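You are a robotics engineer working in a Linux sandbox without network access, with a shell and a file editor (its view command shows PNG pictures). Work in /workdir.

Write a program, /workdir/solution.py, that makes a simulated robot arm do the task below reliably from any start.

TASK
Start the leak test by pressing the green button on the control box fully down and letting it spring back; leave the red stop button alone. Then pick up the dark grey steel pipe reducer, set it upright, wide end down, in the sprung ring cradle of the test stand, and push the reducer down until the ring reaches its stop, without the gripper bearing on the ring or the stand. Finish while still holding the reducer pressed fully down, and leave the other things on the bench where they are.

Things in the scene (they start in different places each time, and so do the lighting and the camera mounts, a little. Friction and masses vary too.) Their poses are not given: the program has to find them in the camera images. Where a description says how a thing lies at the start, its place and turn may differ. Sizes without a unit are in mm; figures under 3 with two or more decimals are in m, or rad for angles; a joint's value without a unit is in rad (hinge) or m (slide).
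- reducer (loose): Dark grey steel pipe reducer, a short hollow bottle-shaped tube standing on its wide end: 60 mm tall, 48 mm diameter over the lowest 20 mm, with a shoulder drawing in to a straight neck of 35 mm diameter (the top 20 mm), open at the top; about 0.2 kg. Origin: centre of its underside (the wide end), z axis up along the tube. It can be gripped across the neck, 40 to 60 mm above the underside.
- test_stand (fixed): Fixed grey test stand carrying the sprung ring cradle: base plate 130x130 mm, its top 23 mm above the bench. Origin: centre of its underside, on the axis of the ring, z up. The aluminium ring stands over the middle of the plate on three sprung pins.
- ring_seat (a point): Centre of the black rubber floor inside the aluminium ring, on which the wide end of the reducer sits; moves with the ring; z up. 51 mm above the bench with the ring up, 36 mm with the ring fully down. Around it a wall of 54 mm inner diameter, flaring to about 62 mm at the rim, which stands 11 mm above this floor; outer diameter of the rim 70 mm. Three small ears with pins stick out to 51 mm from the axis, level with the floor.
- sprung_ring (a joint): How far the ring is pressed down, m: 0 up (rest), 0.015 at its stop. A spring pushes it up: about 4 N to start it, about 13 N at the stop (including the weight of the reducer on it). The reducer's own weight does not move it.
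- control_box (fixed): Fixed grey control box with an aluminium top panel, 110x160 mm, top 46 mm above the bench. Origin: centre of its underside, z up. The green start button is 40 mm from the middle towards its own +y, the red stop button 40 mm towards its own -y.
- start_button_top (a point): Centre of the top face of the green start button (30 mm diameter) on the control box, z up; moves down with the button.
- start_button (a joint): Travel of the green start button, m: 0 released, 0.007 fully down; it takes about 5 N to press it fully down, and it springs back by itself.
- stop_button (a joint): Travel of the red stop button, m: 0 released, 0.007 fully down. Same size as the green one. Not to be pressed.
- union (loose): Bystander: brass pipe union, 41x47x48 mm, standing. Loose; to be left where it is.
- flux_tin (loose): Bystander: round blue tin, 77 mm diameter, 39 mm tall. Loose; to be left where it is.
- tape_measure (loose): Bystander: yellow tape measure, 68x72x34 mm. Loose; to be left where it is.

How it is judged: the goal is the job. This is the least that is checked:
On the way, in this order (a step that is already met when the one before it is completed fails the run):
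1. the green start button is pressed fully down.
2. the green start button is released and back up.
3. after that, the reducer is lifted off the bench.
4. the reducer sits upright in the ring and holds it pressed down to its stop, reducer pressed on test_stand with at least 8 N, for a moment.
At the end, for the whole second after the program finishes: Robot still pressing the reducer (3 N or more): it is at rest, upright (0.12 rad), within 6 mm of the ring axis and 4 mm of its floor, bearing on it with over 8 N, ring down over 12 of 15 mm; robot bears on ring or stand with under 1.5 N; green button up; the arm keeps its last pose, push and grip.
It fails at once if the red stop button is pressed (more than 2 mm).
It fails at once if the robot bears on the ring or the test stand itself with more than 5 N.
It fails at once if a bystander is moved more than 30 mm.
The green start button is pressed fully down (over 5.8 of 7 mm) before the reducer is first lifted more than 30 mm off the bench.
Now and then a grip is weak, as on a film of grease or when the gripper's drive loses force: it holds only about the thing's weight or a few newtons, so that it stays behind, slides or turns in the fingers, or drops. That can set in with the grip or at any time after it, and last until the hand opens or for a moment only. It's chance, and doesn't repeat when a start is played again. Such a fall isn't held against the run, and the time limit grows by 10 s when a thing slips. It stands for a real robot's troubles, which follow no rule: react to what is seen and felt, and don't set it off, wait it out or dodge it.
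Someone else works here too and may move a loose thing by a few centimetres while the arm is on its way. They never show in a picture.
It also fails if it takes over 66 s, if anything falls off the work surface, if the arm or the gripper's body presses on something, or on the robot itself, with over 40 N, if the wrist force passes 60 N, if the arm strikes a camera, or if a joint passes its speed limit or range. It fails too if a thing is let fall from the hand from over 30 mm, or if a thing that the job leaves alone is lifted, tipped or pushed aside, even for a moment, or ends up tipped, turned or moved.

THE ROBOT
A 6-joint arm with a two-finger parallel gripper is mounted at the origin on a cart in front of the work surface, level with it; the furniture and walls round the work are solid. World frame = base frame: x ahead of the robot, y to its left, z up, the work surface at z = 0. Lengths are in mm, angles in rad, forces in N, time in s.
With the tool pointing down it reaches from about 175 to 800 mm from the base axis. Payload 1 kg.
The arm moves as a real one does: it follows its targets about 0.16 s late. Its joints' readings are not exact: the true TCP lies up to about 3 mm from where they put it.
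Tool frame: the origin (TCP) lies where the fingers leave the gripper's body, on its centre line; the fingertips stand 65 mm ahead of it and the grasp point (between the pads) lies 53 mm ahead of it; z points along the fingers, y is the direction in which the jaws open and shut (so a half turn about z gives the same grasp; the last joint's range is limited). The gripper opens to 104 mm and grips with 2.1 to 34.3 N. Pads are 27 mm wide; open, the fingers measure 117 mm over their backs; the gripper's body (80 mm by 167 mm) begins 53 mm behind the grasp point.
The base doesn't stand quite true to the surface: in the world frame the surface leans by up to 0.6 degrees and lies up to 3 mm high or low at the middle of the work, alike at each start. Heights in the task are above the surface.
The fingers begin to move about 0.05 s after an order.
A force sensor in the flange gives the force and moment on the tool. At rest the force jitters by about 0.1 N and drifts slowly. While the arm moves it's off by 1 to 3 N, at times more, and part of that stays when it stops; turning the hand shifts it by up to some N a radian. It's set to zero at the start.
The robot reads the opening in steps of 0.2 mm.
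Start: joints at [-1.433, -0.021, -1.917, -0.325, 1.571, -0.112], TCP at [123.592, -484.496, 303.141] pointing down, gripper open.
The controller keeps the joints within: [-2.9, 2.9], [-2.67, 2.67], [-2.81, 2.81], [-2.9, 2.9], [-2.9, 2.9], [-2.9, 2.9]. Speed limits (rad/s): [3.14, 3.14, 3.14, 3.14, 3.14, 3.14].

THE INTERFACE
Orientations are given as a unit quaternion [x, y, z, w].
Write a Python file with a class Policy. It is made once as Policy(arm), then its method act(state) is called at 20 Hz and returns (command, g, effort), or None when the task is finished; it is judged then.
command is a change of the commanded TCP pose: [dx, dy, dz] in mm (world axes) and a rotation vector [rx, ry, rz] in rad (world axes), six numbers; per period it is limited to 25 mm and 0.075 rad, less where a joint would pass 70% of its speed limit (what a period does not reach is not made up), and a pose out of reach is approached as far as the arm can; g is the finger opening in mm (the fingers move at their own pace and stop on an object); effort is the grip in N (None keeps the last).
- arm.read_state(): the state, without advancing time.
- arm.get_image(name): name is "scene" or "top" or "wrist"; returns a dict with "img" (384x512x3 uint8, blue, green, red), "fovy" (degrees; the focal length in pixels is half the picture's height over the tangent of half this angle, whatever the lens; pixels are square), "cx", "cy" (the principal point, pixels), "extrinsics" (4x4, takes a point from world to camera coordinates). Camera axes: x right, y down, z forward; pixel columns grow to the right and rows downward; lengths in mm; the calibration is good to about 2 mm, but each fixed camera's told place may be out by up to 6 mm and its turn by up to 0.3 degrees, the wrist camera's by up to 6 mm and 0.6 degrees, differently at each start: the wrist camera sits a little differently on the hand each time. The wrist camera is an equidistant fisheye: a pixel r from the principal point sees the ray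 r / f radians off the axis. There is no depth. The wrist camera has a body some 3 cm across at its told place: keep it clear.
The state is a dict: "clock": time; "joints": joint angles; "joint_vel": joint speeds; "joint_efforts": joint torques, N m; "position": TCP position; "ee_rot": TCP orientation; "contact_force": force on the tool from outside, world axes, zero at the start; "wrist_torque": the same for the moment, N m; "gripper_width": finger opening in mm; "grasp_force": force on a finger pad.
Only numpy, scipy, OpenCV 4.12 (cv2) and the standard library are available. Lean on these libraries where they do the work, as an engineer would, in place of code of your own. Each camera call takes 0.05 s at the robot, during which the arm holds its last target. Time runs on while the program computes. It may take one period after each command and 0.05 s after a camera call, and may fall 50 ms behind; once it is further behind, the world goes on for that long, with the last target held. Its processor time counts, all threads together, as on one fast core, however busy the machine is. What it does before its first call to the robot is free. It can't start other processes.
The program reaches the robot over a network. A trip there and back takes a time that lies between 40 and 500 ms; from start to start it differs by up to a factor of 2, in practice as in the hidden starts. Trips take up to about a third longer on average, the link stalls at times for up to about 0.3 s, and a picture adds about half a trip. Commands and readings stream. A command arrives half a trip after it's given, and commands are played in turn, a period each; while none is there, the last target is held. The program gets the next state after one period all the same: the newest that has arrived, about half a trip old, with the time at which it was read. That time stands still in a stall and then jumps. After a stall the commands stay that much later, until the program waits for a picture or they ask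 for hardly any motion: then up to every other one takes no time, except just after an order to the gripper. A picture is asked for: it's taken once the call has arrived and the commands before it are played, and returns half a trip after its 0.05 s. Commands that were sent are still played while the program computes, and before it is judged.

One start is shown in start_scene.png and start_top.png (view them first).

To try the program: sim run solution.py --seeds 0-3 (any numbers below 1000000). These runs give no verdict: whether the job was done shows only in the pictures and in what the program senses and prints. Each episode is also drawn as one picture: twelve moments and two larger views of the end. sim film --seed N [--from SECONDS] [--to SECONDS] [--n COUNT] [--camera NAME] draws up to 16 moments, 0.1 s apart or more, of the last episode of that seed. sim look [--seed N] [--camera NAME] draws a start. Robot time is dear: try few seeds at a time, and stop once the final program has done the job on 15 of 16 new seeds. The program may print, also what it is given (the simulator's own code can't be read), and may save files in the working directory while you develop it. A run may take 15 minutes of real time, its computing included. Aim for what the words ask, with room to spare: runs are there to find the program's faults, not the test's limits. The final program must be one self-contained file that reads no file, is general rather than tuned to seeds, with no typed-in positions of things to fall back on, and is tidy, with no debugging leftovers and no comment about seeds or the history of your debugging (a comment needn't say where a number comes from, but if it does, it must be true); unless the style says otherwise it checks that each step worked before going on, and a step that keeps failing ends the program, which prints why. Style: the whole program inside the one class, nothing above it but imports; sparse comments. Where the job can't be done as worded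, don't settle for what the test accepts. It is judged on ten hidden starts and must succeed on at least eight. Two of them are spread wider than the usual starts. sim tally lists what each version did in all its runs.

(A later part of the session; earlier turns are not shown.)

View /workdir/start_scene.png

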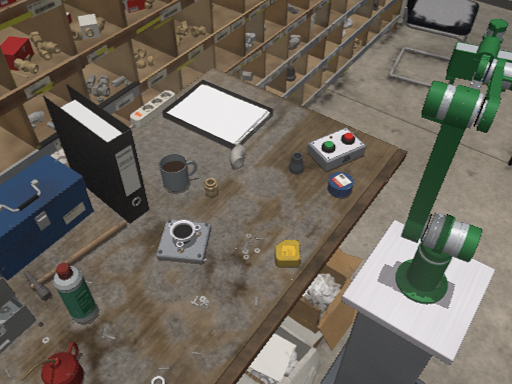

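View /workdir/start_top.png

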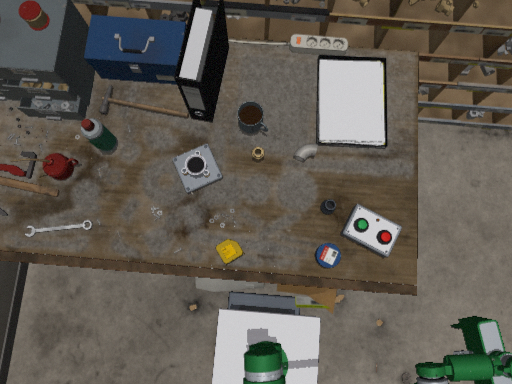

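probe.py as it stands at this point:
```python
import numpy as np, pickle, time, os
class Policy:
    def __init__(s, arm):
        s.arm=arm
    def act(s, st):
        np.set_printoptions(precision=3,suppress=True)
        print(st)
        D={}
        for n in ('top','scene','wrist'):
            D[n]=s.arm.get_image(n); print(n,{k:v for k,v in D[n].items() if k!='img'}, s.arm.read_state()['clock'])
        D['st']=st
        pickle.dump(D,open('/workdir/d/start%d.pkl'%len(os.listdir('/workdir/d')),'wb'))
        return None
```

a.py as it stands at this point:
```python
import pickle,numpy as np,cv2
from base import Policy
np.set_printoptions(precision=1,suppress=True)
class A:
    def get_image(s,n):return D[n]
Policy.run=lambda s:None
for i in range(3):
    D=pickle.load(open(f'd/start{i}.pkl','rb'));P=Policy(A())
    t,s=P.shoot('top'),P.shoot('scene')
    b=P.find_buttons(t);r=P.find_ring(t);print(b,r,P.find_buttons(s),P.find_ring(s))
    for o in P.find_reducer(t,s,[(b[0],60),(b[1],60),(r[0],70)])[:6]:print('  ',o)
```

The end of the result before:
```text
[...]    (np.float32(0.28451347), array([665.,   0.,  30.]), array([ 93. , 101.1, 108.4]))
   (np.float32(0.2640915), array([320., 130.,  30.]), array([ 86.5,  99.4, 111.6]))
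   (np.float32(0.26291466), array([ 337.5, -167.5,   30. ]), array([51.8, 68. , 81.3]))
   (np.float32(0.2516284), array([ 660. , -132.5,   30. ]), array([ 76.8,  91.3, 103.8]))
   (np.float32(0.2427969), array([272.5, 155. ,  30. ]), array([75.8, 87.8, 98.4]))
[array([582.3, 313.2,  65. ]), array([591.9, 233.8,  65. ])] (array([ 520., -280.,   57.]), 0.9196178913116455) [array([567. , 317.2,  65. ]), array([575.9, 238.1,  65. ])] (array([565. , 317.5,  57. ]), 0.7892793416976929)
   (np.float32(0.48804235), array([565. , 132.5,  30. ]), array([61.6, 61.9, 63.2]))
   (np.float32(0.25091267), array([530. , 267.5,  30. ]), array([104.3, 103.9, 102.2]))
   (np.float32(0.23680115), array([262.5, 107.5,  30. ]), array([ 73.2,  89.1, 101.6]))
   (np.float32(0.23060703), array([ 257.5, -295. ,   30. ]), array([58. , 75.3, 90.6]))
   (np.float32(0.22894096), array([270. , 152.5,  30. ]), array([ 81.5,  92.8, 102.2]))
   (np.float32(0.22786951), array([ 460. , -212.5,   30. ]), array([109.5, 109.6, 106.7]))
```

```bash
cd /workdir; cp base.py probe.py; cat >> probe.py <<'E'

    def run(self):
        import pickle
        np.set_printoptions(precision=1,suppress=True)
        t,s=self.shoot('top'),self.shoot('scene')
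        g,red=self.find_buttons(t);ring,_=self.find_ring(t)
        o=self.find_reducer(t,s,[(g,60),(red,60),(ring,70)])[0][1]
        L=[('top',t,None),('scene',s,None)]
        print(g,ring,o)
        for name,p in (('button',g),('ring',ring),('reducer',o)):
            az=np.arctan2(p[1],p[0])
            for dyaw,z,back in ((0,230,30),(0,160,0),(-1.2*np.sign(az),160,0)):
                yaw=az+dyaw
                goal=np.array([p[0]-back*np.cos(yaw),p[1]-back*np.sin(yaw),z])
                yield from self.move(goal,self.down(yaw))
                for k in range(5):
                    yield from self.wait(0.15)
                    if z==230:print('   ',self.state['position']-goal,self.state['contact_force'])
                st=self.state
                print(name,st['clock'],st['position']-goal,np.degrees((Rotation.from_quat(st['ee_rot'])*self.rot.inv()).as_rotvec()).round(2).tolist(),st['joints'],st['contact_force'])
                L.append((name,self.shoot('wrist'),st,p))
            if name=='button':self.opening=0
            if name=='ring':self.opening=70
        pickle.dump(L,open('/workdir/d/views_%d.pkl'%g[0],'wb'))
E
sim run probe.py --seeds 3-4; ls d
```

```text
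seed 3: ran (20.71 s)
  peaks (forces smoothed over 0.04 s; joint_speed as a share of its limit): {'wrist_N': 1.38, 'joint_speed': 0.44}; upsets: ['reducer was moved 25 mm at 2.0 s']
  printed:
    [ 543. -222.   65.] [560.  202.5  57. ] [485. -60.  30.]
        [-1.4 -4.4  3.6] [-1.5 -0.5 -1.3]
        [ 0.8 -1.3  3.4] [-1.1  0.1 -0.5]
        [ 0.9 -1.6  3.4] [-1.2 -0.6 -0.5]
        [ 0.2 -3.5  3.4] [-1.3 -0.7 -0.9]
        [ 0.5 -2.8  3.4] [-1.  -0.2 -0.8]
    button 3.0917 [ 0.5 -2.8  3.4] [-0.39, -0.45, -0.03] [-0.5  0.2 -1.9 -0.5  1.6 -0.1] [-1.  -0.2 -0.8]
    button 4.6333 [ 1.2 -1.3  3.6] [-0.32, -0.52, 0.12] [-0.5  0.4 -1.8 -0.7  1.6 -0.1] [-1.7 -0.1 -0. ]
    button 6.875 [ 1.2 -1.2  3.4] [0.39, -0.48, 0.13] [-0.5  0.4 -1.8 -0.7  1.6 -1.3] [-2.1 -0.5  0.2]
        [ 3.2 -5.6  1.1] [-2.6 -0.5 -1.2]
        [ 1.2 -1.1  2.5] [-1.1 -0.6 -0.8]
        [ 1.2 -1.3  3. ] [-1.5 -0.4 -0.5]
        [ 1.9 -3.3  3.2] [-2.2 -0.6 -0.7]
        [ 1.7 -2.9  3.4] [-2.  -0.7 -0.8]
    ring 9.4667 [ 1.7 -2.9  3.4] [0.01, -0.6, -0.04] [ 0.2  0.2 -1.8 -0.5  1.6 -0.1] [-2.  -0.7 -0.8]
    ring 11.0083 [ 1.2 -1.3  3.6] [0.11, -0.6, 0.12] [ 0.3  0.4 -1.8 -0.7  1.6 -0.1] [-1.5 -0.3 -0.4]
    ring 13.25 [ 1.2 -1.3  3.4] [-0.49, -0.32, 0.11] [ 0.3  0.4 -1.8 -0.7  1.6  1.1] [-0.9 -0.  -0.5]
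        [7.6 5.1 1.8] [-1.5 -0.9 -0.6]
        [ 3.  -0.1  3.4] [-1.5  0.  -0.7]
        [ 1.7 -1.   3.4] [-1.6 -0.5 -1. ]
        [ 1.4 -1.1  3.4] [-1.6 -0.4 -0.4]
        [ 1.2 -1.2  3.4] [-1.2 -0.3 -0.5]
    reducer 15.3917 [ 1.2 -1.2  3.4] [-0.16, -0.57, 0.17] [-0.2 -0.  -2.2 -0.6  1.6 -0.1] [-1.2 -0.3 -0.5]
    reducer 16.9333 [ 1.1 -1.3  3.5] [-0.16, -0.57, 0.12] [-0.2  0.2 -2.2 -0.8  1.6 -0.1] [-2.1  0.  -0.7]
    reducer 19.175 [ 1.2 -1.2  3.1] [0.51, -0.33, 0.12] [-0.2  0.2 -2.2 -0.8  1.6 -1.3] [-1.8 -1.  -0.5]
seed 4: ran (24.71 s)
  peaks (forces smoothed over 0.04 s; joint_speed as a share of its limit): {'wrist_N': 1.19, 'joint_speed': 0.38}
  printed:
    [624.9 232.3  65. ] [ 562.5 -345.    57. ] [602.5  47.5  30. ]
        [ 2.1 -6.1  3.7] [ 5.3 -0.1 -0.2]
        [ 1.3 -2.2  3.5] [ 4.7 -0.8  0.8]
        [ 1.4 -2.   3.5] [ 4.2 -0.4  0.4]
        [ 2.  -3.6  3.4] [ 4.2 -0.1 -0.4]
        [ 1.8 -3.1  3.4] [ 4.6 -0.6  0.6]
    button 5.2583 [ 1.8 -3.1  3.4] [0.0, -0.61, -0.02] [ 0.3  0.4 -1.6 -0.5  1.6 -0.1] [ 4.6 -0.6  0.6]
    button 6.8833 [ 1.2 -1.3  3.6] [0.12, -0.6, 0.12] [ 0.3  0.6 -1.5 -0.6  1.6 -0.1] [ 4.6 -0.5  0.7]
    button 9.2 [ 1.2 -1.3  3.4] [-0.49, -0.33, 0.09] [ 0.3  0.6 -1.5 -0.6  1.6  1.1] [ 1.3 -1.1  0.7]
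        [5.6 3.5 2.4] [ 1.5 -1.4  1.3]
        [ 1.8 -1.   3.2] [ 2.5 -0.7  0.2]
        [ 1.4 -1.2  3.3] [ 2.7 -0.1 -0. ]
        [ 1.3 -1.1  3.4] [ 2.7 -0.4  0.1]
        [ 1.3 -1.1  3.4] [ 2.9 -0.3  0.1]
    ring 12.525 [ 1.3 -1.1  3.4] [-0.39, -0.45, 0.17] [-0.6  0.4 -1.6 -0.5  1.6 -0.1] [ 2.9 -0.3  0.1]
    ring 14.1417 [ 1.2 -1.3  3.6] [-0.39, -0.46, 0.12] [-0.6  0.6 -1.6 -0.6  1.6 -0.1] [ 2.4 -0.6  0.5]
    ring 16.5 [ 1.2 -1.2  3.5] [0.3, -0.54, 0.12] [-0.6  0.6 -1.6 -0.6  1.6 -1.3] [4.2 0.2 0.3]
        [ 5.5 -9.8  1.3] [ 3.9 -1.   0.1]
        [ 2.4 -1.5  2.9] [ 2.9 -0.6  0.2]
        [ 1.5 -1.   3.2] [ 3.4 -0.6 -0.2]
        [ 1.4 -2.7  3.3] [ 3.6 -0.8  0.5]
        [ 1.3 -3.1  3.4] [ 3.4 -0.7 -0.2]
    reducer 19.125 [ 1.3 -3.1  3.4] [-0.14, -0.59, -0.05] [-0.   0.3 -1.8 -0.5  1.6 -0.1] [ 3.4 -0.7 -0.2]
    reducer 20.7417 [ 1.2 -1.3  3.6] [-0.05, -0.6, 0.12] [-0.   0.5 -1.8 -0.7  1.6 -0.1] [ 3.6 -0.4  0.6]
    reducer 23.0667 [ 1.2 -1.3  3.5] [-0.56, -0.18, 0.11] [-0.   0.5 -1.8 -0.7  1.6  1.1] [ 1.  -0.1  0.1]
seed 3 drawn, picture: /workdir/pics/film_5_3.png
seed 4 drawn, picture: /workdir/pics/film_5_4.png
2 run
start0.pkl
start1.pkl
start2.pkl
views_543.pkl
views_624.pkl
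```

```bash
cd /workdir; cat > a.py <<'E'
import pickle,numpy as np,cv2
for k in (543,624):
    L=pickle.load(open(f'd/views_{k}.pkl','rb'))
    I=[l[1]['img'] for l in L[2:]]
    cv2.imwrite(f'm{k}.png',np.vstack([np.hstack(I[i:i+3]) for i in (0,3,6)]))
E
python3 a.py
```

View /workdir/m543.png

View /workdir/m624.png

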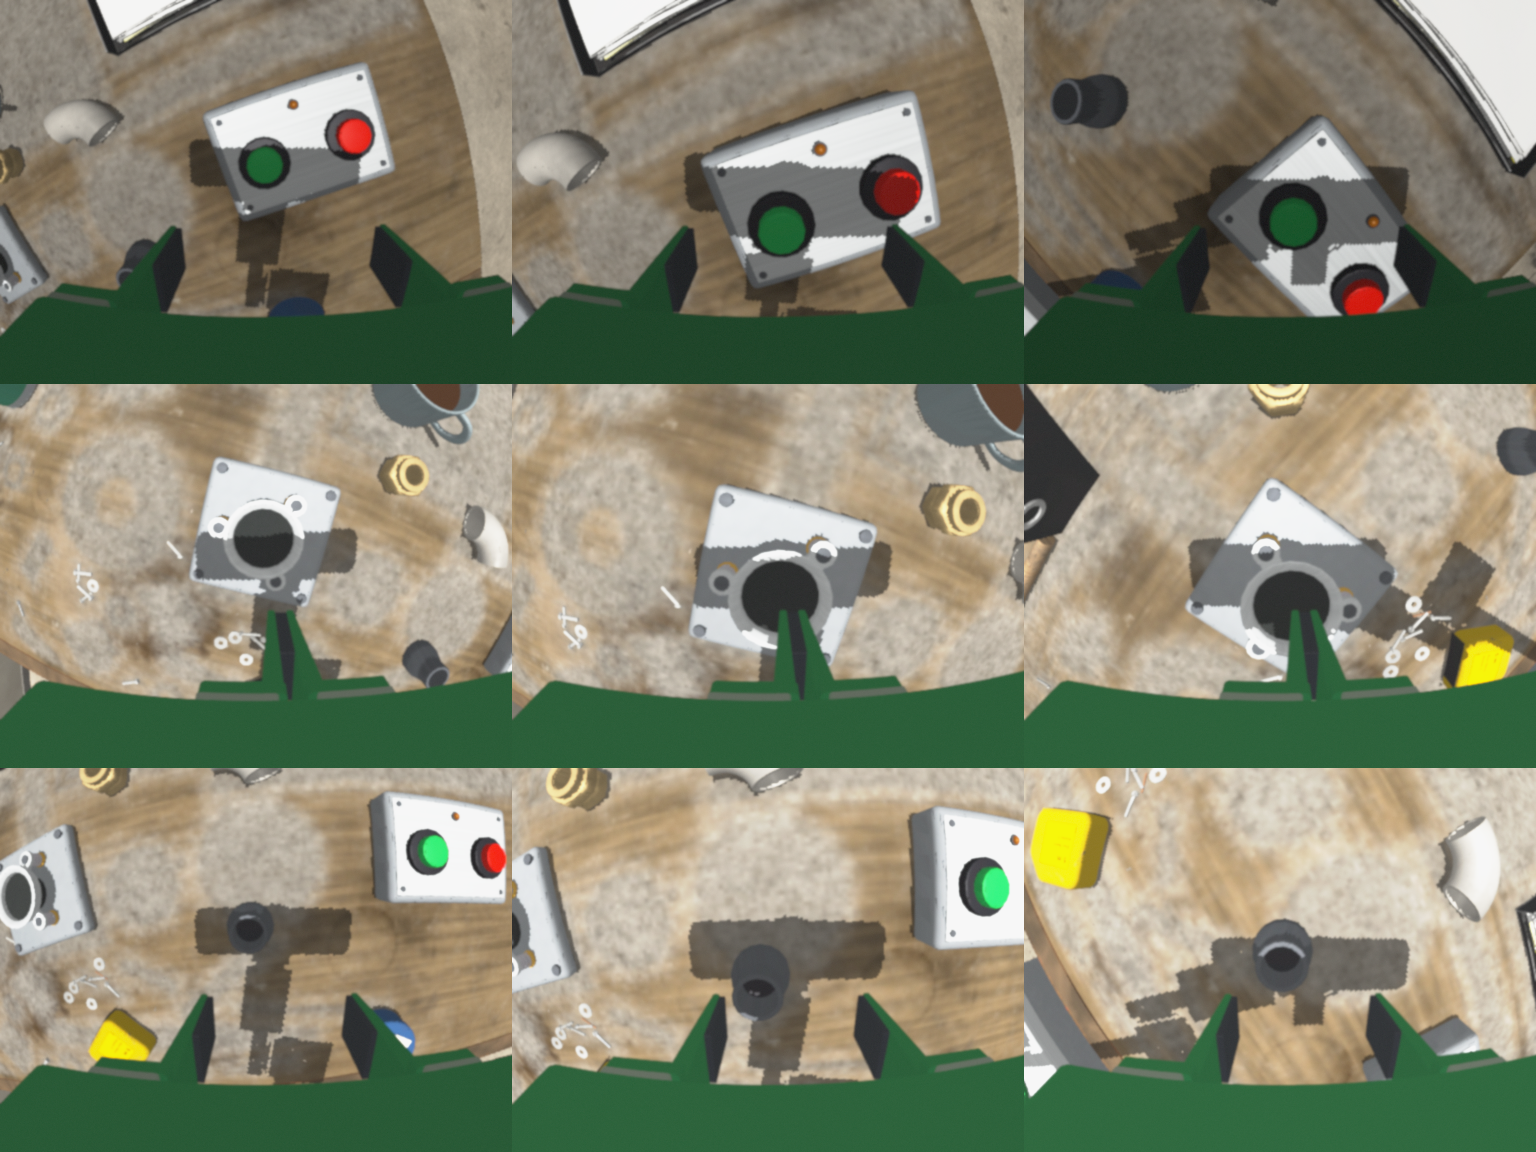

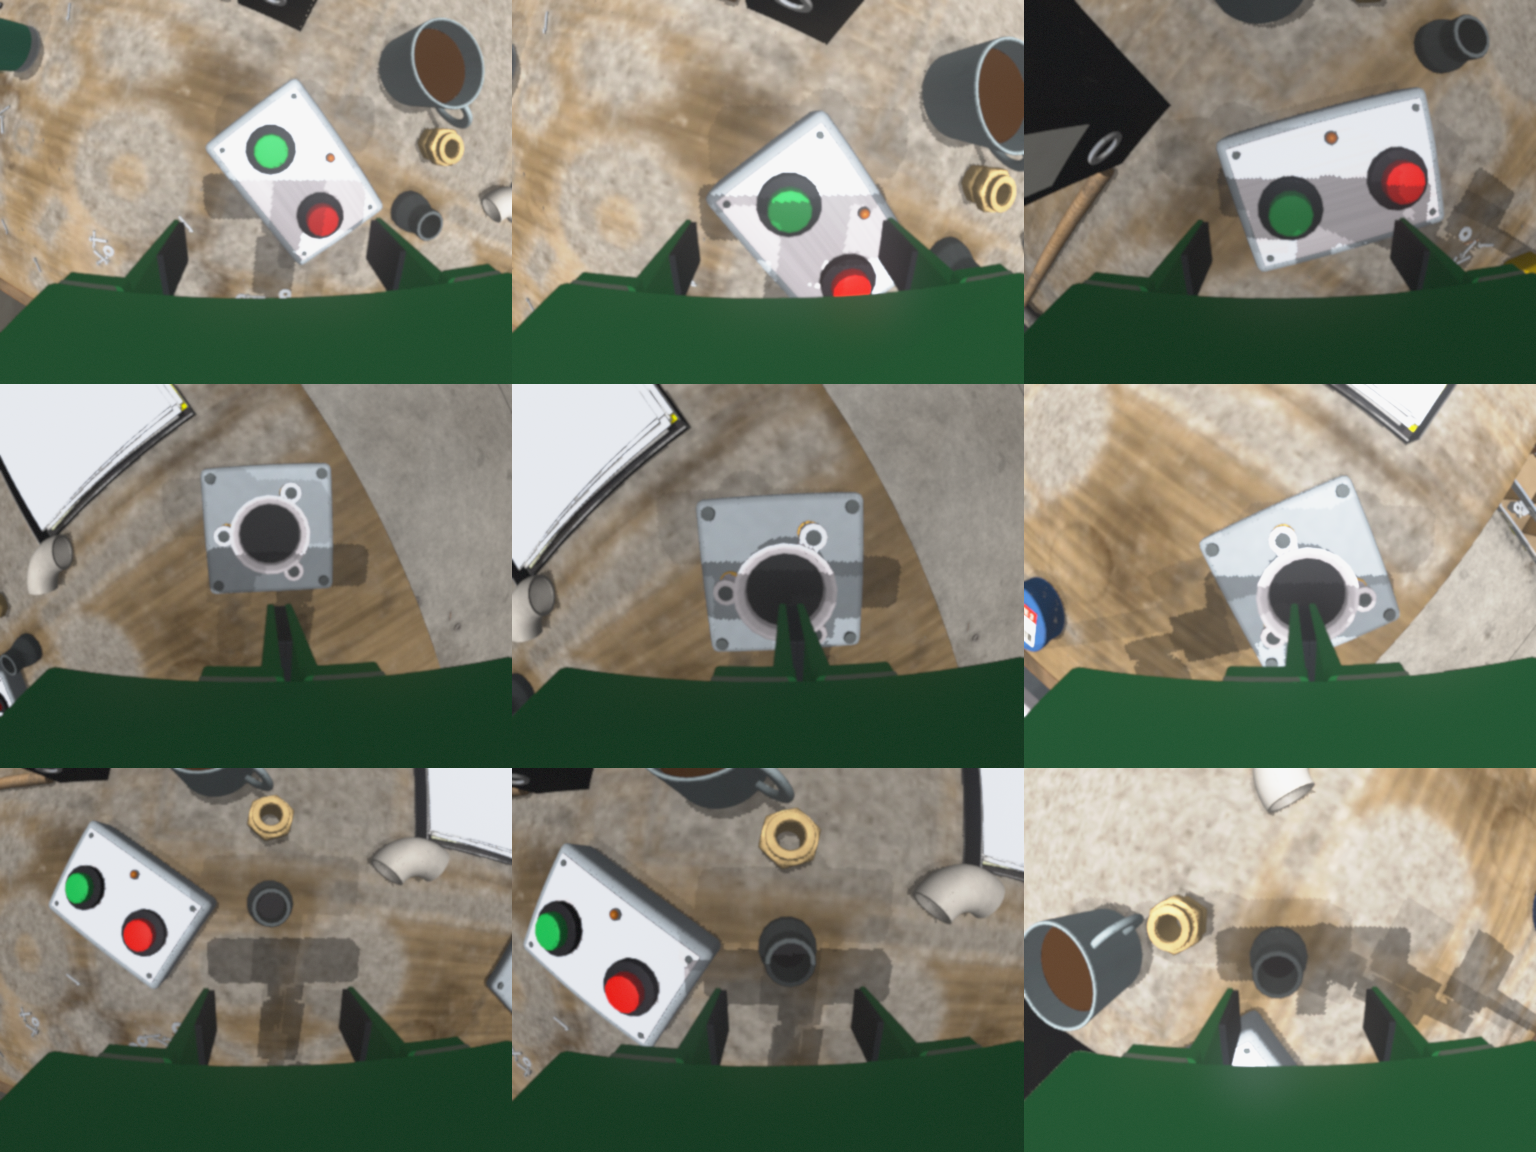

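```bash
cd /workdir; cp base.py b2.py; cat >> b2.py <<'E'

    def outline(self, view, profile, origin, axis=(0.0, 0.0, 1.0)):
        """Silhouette of a body of revolution: points in its own frame, and their image normals."""
        a = np.linspace(0, 2 * np.pi, 40, endpoint=False)
        local = np.array([(r * np.cos(t), r * np.sin(t), z) for z, r in profile for t in a])
        local = local @ Rotation.align_vectors([axis], [[0, 0, 1]])[0].as_matrix().T
        uv = self.project(view, origin + local).astype(np.float32)
        hull = cv2.convexHull(uv, returnPoints=False)[:, 0]
        hull = np.r_[hull, hull[0]]
        along = np.r_[0, np.cumsum(np.linalg.norm(np.diff(uv[hull], axis=0), axis=1))]
        at = np.linspace(0, along[-1], 64, endpoint=False)
        points = np.stack([np.interp(at, along, c) for c in local[hull].T], 1)
        uv = self.project(view, origin + points)
        tangent = np.roll(uv, -1, 0) - np.roll(uv, 1, 0)
        return points, tangent[:, ::-1] * [1, -1] / np.linalg.norm(tangent, axis=1)[:, None]

    @staticmethod
    def edges(view, green=False):
        b, g, r = cv2.split(cv2.GaussianBlur(view["img"].astype(np.float32), (0, 0), 0.8))
        tone = 2 * (r + b - 2 * g) / (g + 30) if green else np.log(np.maximum(1.5 * r - 0.5 * b, 0) + 15)
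        return np.dstack([cv2.Sobel(tone, cv2.CV_32F, dx, 1 - dx, scale=1 / 8) for dx in (1, 0)])

    @staticmethod
    def on_plane(view, uv, z):
        x = (np.asarray(uv, float) - [view["cx"], view["cy"]]) / view["f"]
        r = np.linalg.norm(x) + 1e-9
        ray = np.r_[x * np.sin(r) / r, np.cos(r)] if view["fisheye"] else np.r_[x, 1]
        pose = np.linalg.inv(view["extrinsics"])
        ray = pose[:3, :3] @ ray
        return pose[:3, 3] + ray * (z - pose[2, 3]) / ray[2]

    def search(self, view, grad, profile, guess, reach, axis=(0.0, 0.0, 1.0)):
        points, normals = self.outline(view, profile, guess, axis)
        uv = self.project(view, guess + points).round().astype(int)
        centre = self.project(view, guess)
        n = int(np.linalg.norm(self.project(view, guess + [[reach, 0, 0], [0, reach, 0]]) - centre, axis=1).max())
        unit = grad / (np.linalg.norm(grad, axis=2, keepdims=True) + 0.03)
        unit = cv2.GaussianBlur(unit, (0, 0), 1.0)
        score = sum(cv2.getRectSubPix(unit[..., k].copy(), (2 * n + 1, 2 * n + 1), (float(u), float(v))) * normal[k]
                    for (u, v), normal in zip(uv, normals) for k in (0, 1))
        _, peak, _, at = cv2.minMaxLoc(score / len(uv))
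        return self.on_plane(view, centre + at - n, guess[2]), peak

    def refine(self, view, grad, profile, origin, axis=(0.0, 0.0, 1.0)):
        """Fit the silhouette to dark-to-light edges; returns the origin, the share of it found, the scale."""
        scale = 1.0
        for span in (5, 3, 2.5):
            points, normals = self.outline(view, profile, origin, axis)
            middle = points.mean(0)
            model = lambda p: self.project(view, np.r_[p[:2], origin[2]] + middle + p[2] * (points - middle))
            start = np.r_[origin[:2], scale]
            steps = np.arange(-span, span + 0.1, 0.25)
            probes = model(start)[:, None] + steps[:, None] * normals[:, None]
            slope = (cv2.remap(grad, probes.astype(np.float32), None, cv2.INTER_LINEAR) * normals[:, None]).sum(2)
            found = probes[np.arange(len(probes)), slope.argmax(1)]
            strong = slope.max(1) > 0.02
            miss = lambda p: ((model(p) - found) * normals).sum(1)
            fit = least_squares(lambda p: np.r_[miss(p) * strong, 20 * (p[2] - 1)], start, loss="cauchy", f_scale=0.6, x_scale=[1, 1, 0.04], ftol=1e-4)
            origin, scale = np.r_[fit.x[:2], origin[2]], fit.x[2]
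        self.dbg=model(fit.x),found,strong & (abs(miss(fit.x)) < 1.2)
        return origin, np.mean(strong & (abs(miss(fit.x)) < 1.2)), scale
E
cat > a.py <<'E'
import pickle,numpy as np,cv2,time
from b2 import Policy
np.set_printoptions(precision=1,suppress=True)
Policy.run=lambda s:None
P=Policy(None)
for k in (543,624):
    L=pickle.load(open(f'd/views_{k}.pkl','rb'));I=[]
    for name,v,st,p in L[2:]:
        t=time.time()
        prof,z={'button':([(0,15)],66),'ring':([(0,27)],51),'reducer':(P.PROFILE,0)}[name]
        g=P.edges(v,name=='button');p=np.r_[p[:2],z]
        o,pk=P.search(v,g,prof,p,45 if name=='reducer' else 25)
        o2,q,s=P.refine(v,g,prof,o)
        print(name,p,o,round(pk,2),o2,round(q,2),round(s,3),round(time.time()-t,3))
        c=P.dbg[0].mean(0).round().astype(int)-64
        im=cv2.resize(v['img'][c[1]:c[1]+128,c[0]:c[0]+128],None,fx=3,fy=3,interpolation=cv2.INTER_CUBIC)
        for m,f,ok in zip(*P.dbg):cv2.circle(im,tuple(((m-c)*3+1).astype(int).tolist()),1,(0,255,255) if ok else (0,0,255),-1)
        I.append(im)
    cv2.imwrite(f'm{k}.png',np.vstack([np.hstack(I[i:i+3]) for i in (0,3,6)]))
cv2.imwrite('m.png',np.hstack([cv2.imread(f'm{k}.png') for k in (543,624)]))
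E
python3 a.py
```

View /workdir/m.png

```text
button [ 543. -222.   66.] [ 542.7 -218.2   66. ] 0.89 [ 542.2 -218.1   66. ] 1.0 1.071 0.087
button [ 543. -222.   66.] [ 541.4 -218.5   66. ] 0.75 [ 542.  -218.4   66. ] 0.77 1.123 0.062
button [ 543. -222.   66.] [ 542.6 -219.6   66. ] 0.74 [ 542.7 -219.4   66. ] 0.78 1.117 0.061
ring [560.  202.5  51. ] [562.2 207.1  51. ] 0.86 [562.6 206.8  51. ] 1.0 0.977 0.06
ring [560.  202.5  51. ] [561.8 206.2  51. ] 0.73 [562.2 206.   51. ] 0.86 0.976 0.062
ring [560.  202.5  51. ] [561.7 207.9  51. ] 0.69 [561.7 207.5  51. ] 0.83 0.976 0.059
reducer [485. -60.   0.] [483.2 -39.5   0. ] 0.7 [482.9 -40.9   0. ] 0.95 0.983 0.064
reducer [485. -60.   0.] [482.9 -39.8   0. ] 0.6 [482.9 -41.4   0. ] 0.83 0.984 0.065
reducer [485. -60.   0.] [483.4 -41.3   0. ] 0.64 [483.6 -42.2   0. ] 0.95 0.982 0.066
button [624.9 232.3  66. ] [633.8 232.9  66. ] 0.91 [634.4 232.8  66. ] 1.0 0.992 0.058
button [624.9 232.3  66. ] [635.7 233.   66. ] 0.9 [635.4 232.8  66. ] 0.94 0.975 0.059
button [624.9 232.3  66. ] [634.4 229.6  66. ] 0.88 [635.2 229.1  66. ] 0.81 1.012 0.071
ring [ 562.5 -345.    51. ] [ 570.7 -348.9   51. ] 0.87 [ 570.8 -349.2   51. ] 1.0 0.985 0.058
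ring [ 562.5 -345.    51. ] [ 570.1 -349.5   51. ] 0.73 [ 570.5 -349.4   51. ] 0.88 0.973 0.057
ring [ 562.5 -345.    51. ] [ 570.4 -349.4   51. ] 0.71 [ 571.  -348.8   51. ] 0.83 0.975 0.044
reducer [602.5  47.5   0. ] [622.9  46.    0. ] 0.66 [621.5  45.6   0. ] 0.88 0.945 0.046
reducer [602.5  47.5   0. ] [623.8  45.2   0. ] 0.53 [622.2  45.3   0. ] 0.95 0.953 0.048
reducer [602.5  47.5   0. ] [624.4  41.4   0. ] 0.59 [621.  43.   0.] 0.98 0.955 0.046
```

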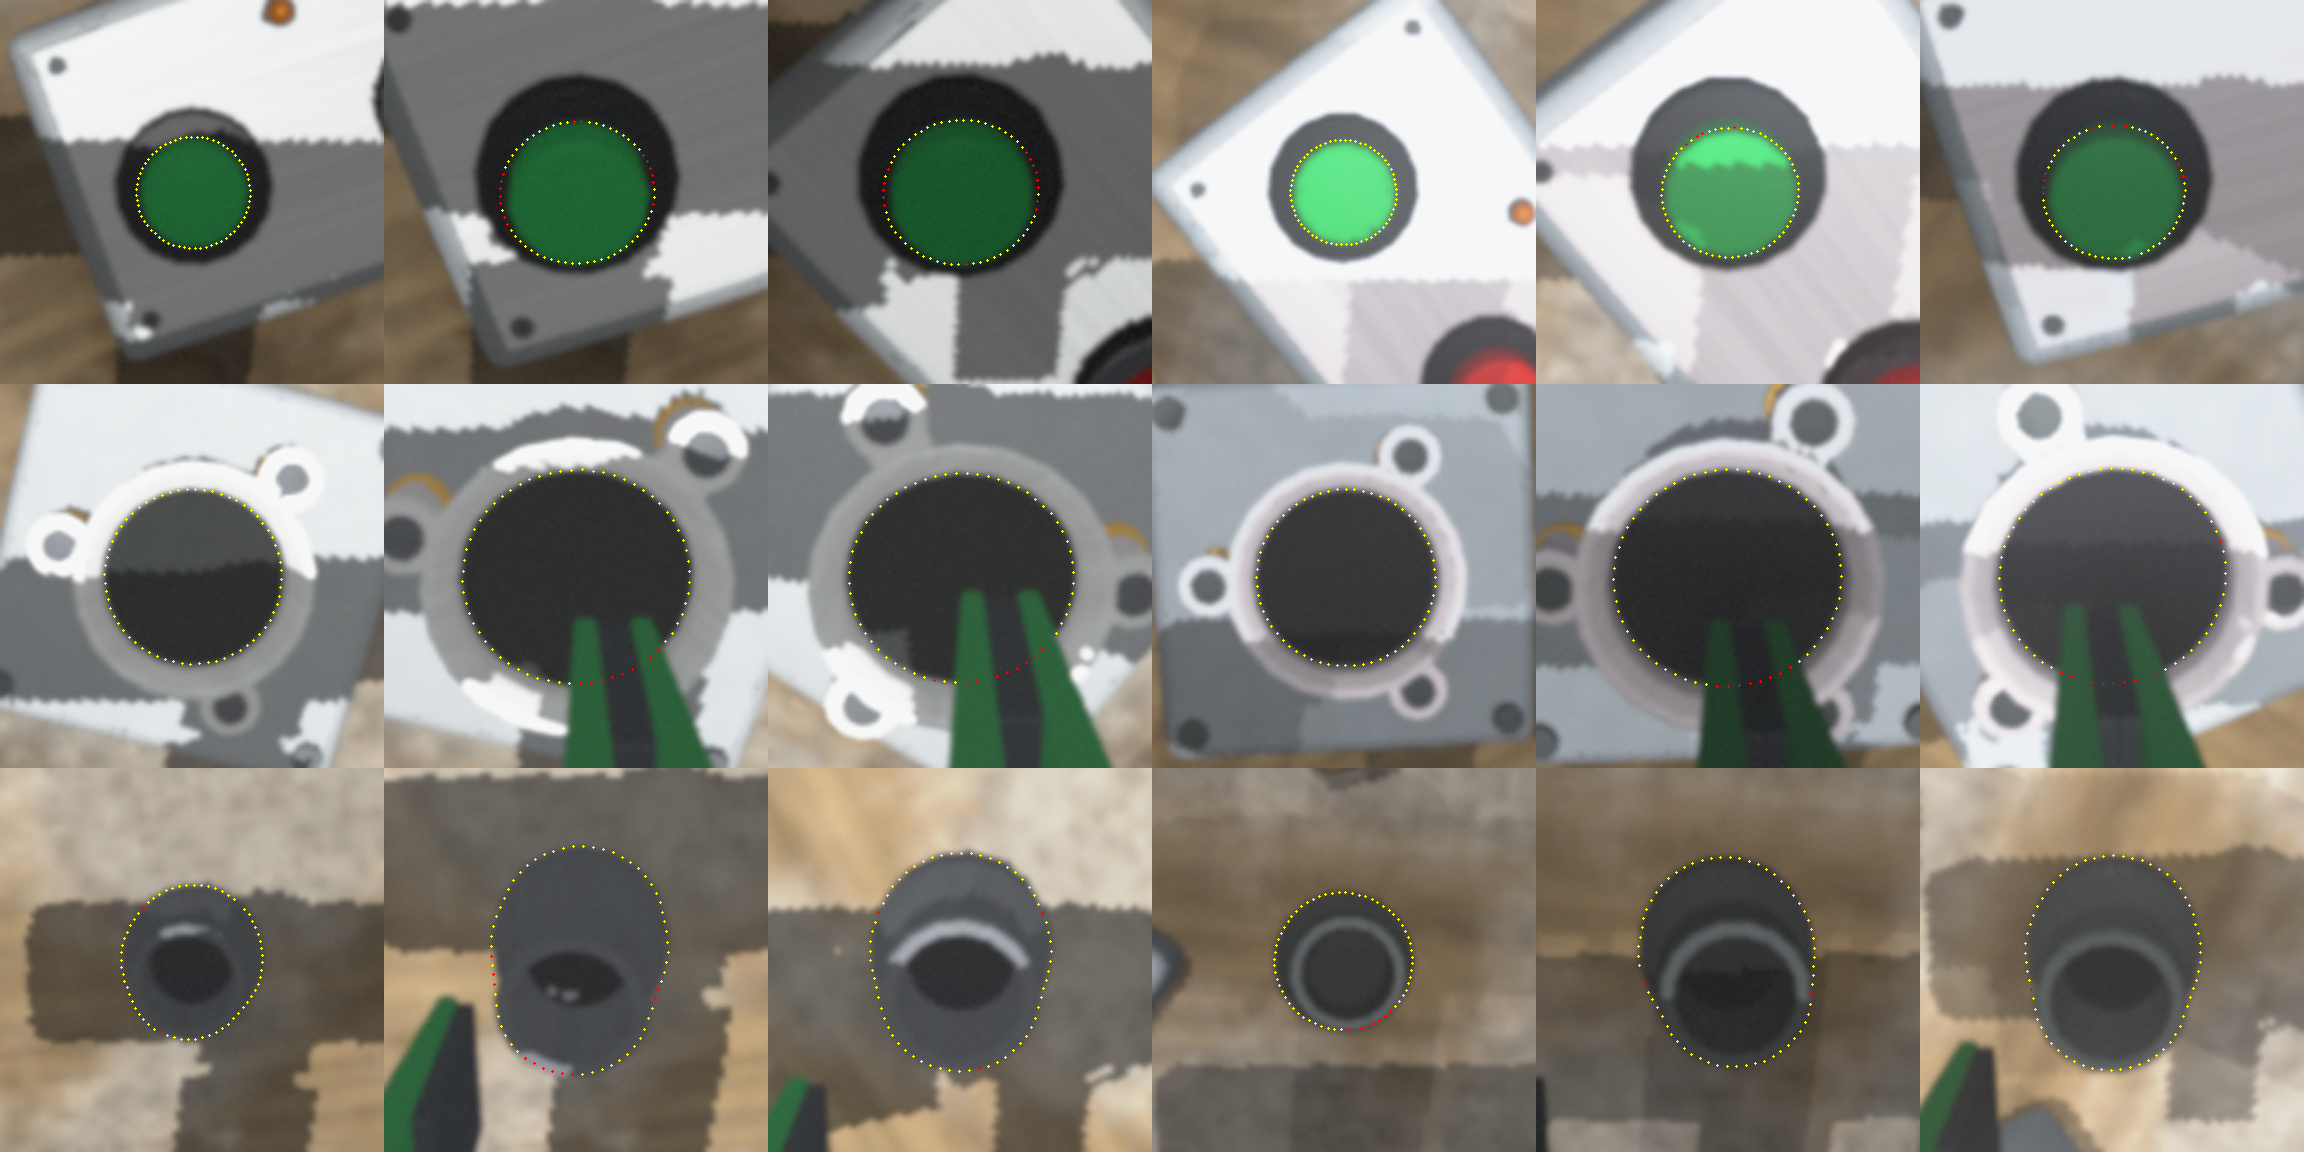

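```bash
cd /workdir; for s in $(seq 100 129); do sim look --seed $s --camera top; done | tail -1; cat > a2.py <<'E'
import pickle,numpy as np,cv2,glob,re
from b2 import Policy
Policy.run=lambda s:None
P=Policy(None)
F=sorted(glob.glob('pics/look_*.png'),key=lambda s:int(re.findall(r'\d+',s)[0]))[-30:]
I=[cv2.imread(f)[60:270,90:430] for f in F]
cv2.imwrite('m.png',np.vstack([np.hstack(I[i:i+5]) for i in range(0,30,5)]))
L=pickle.load(open(f'd/views_624.pkl','rb'));O=[]
for k in (0,1):
    im,g=P.plan_view(L[k][1],0.0,(550,100),(350,650),1.0)
    im=im[::-1,::-1].copy()
    for x in range(200,901,100):cv2.line(im,(0,900-x),(1300,900-x),(0,255,255));cv2.putText(im,str(x),(0,900-x),0,.5,(255,255,255))
    for y in range(-500,701,100):cv2.line(im,(750-y,0),(750-y,700),(0,255,255));cv2.putText(im,str(y),(750-y,690),0,.5,(255,255,255))
    O.append(im)
cv2.imwrite('m2.png',np.vstack(O))
E
python3 a2.py
```

View /workdir/m.png

View /workdir/m2.png

```text
picture: /workdir/pics/look_38.png
```

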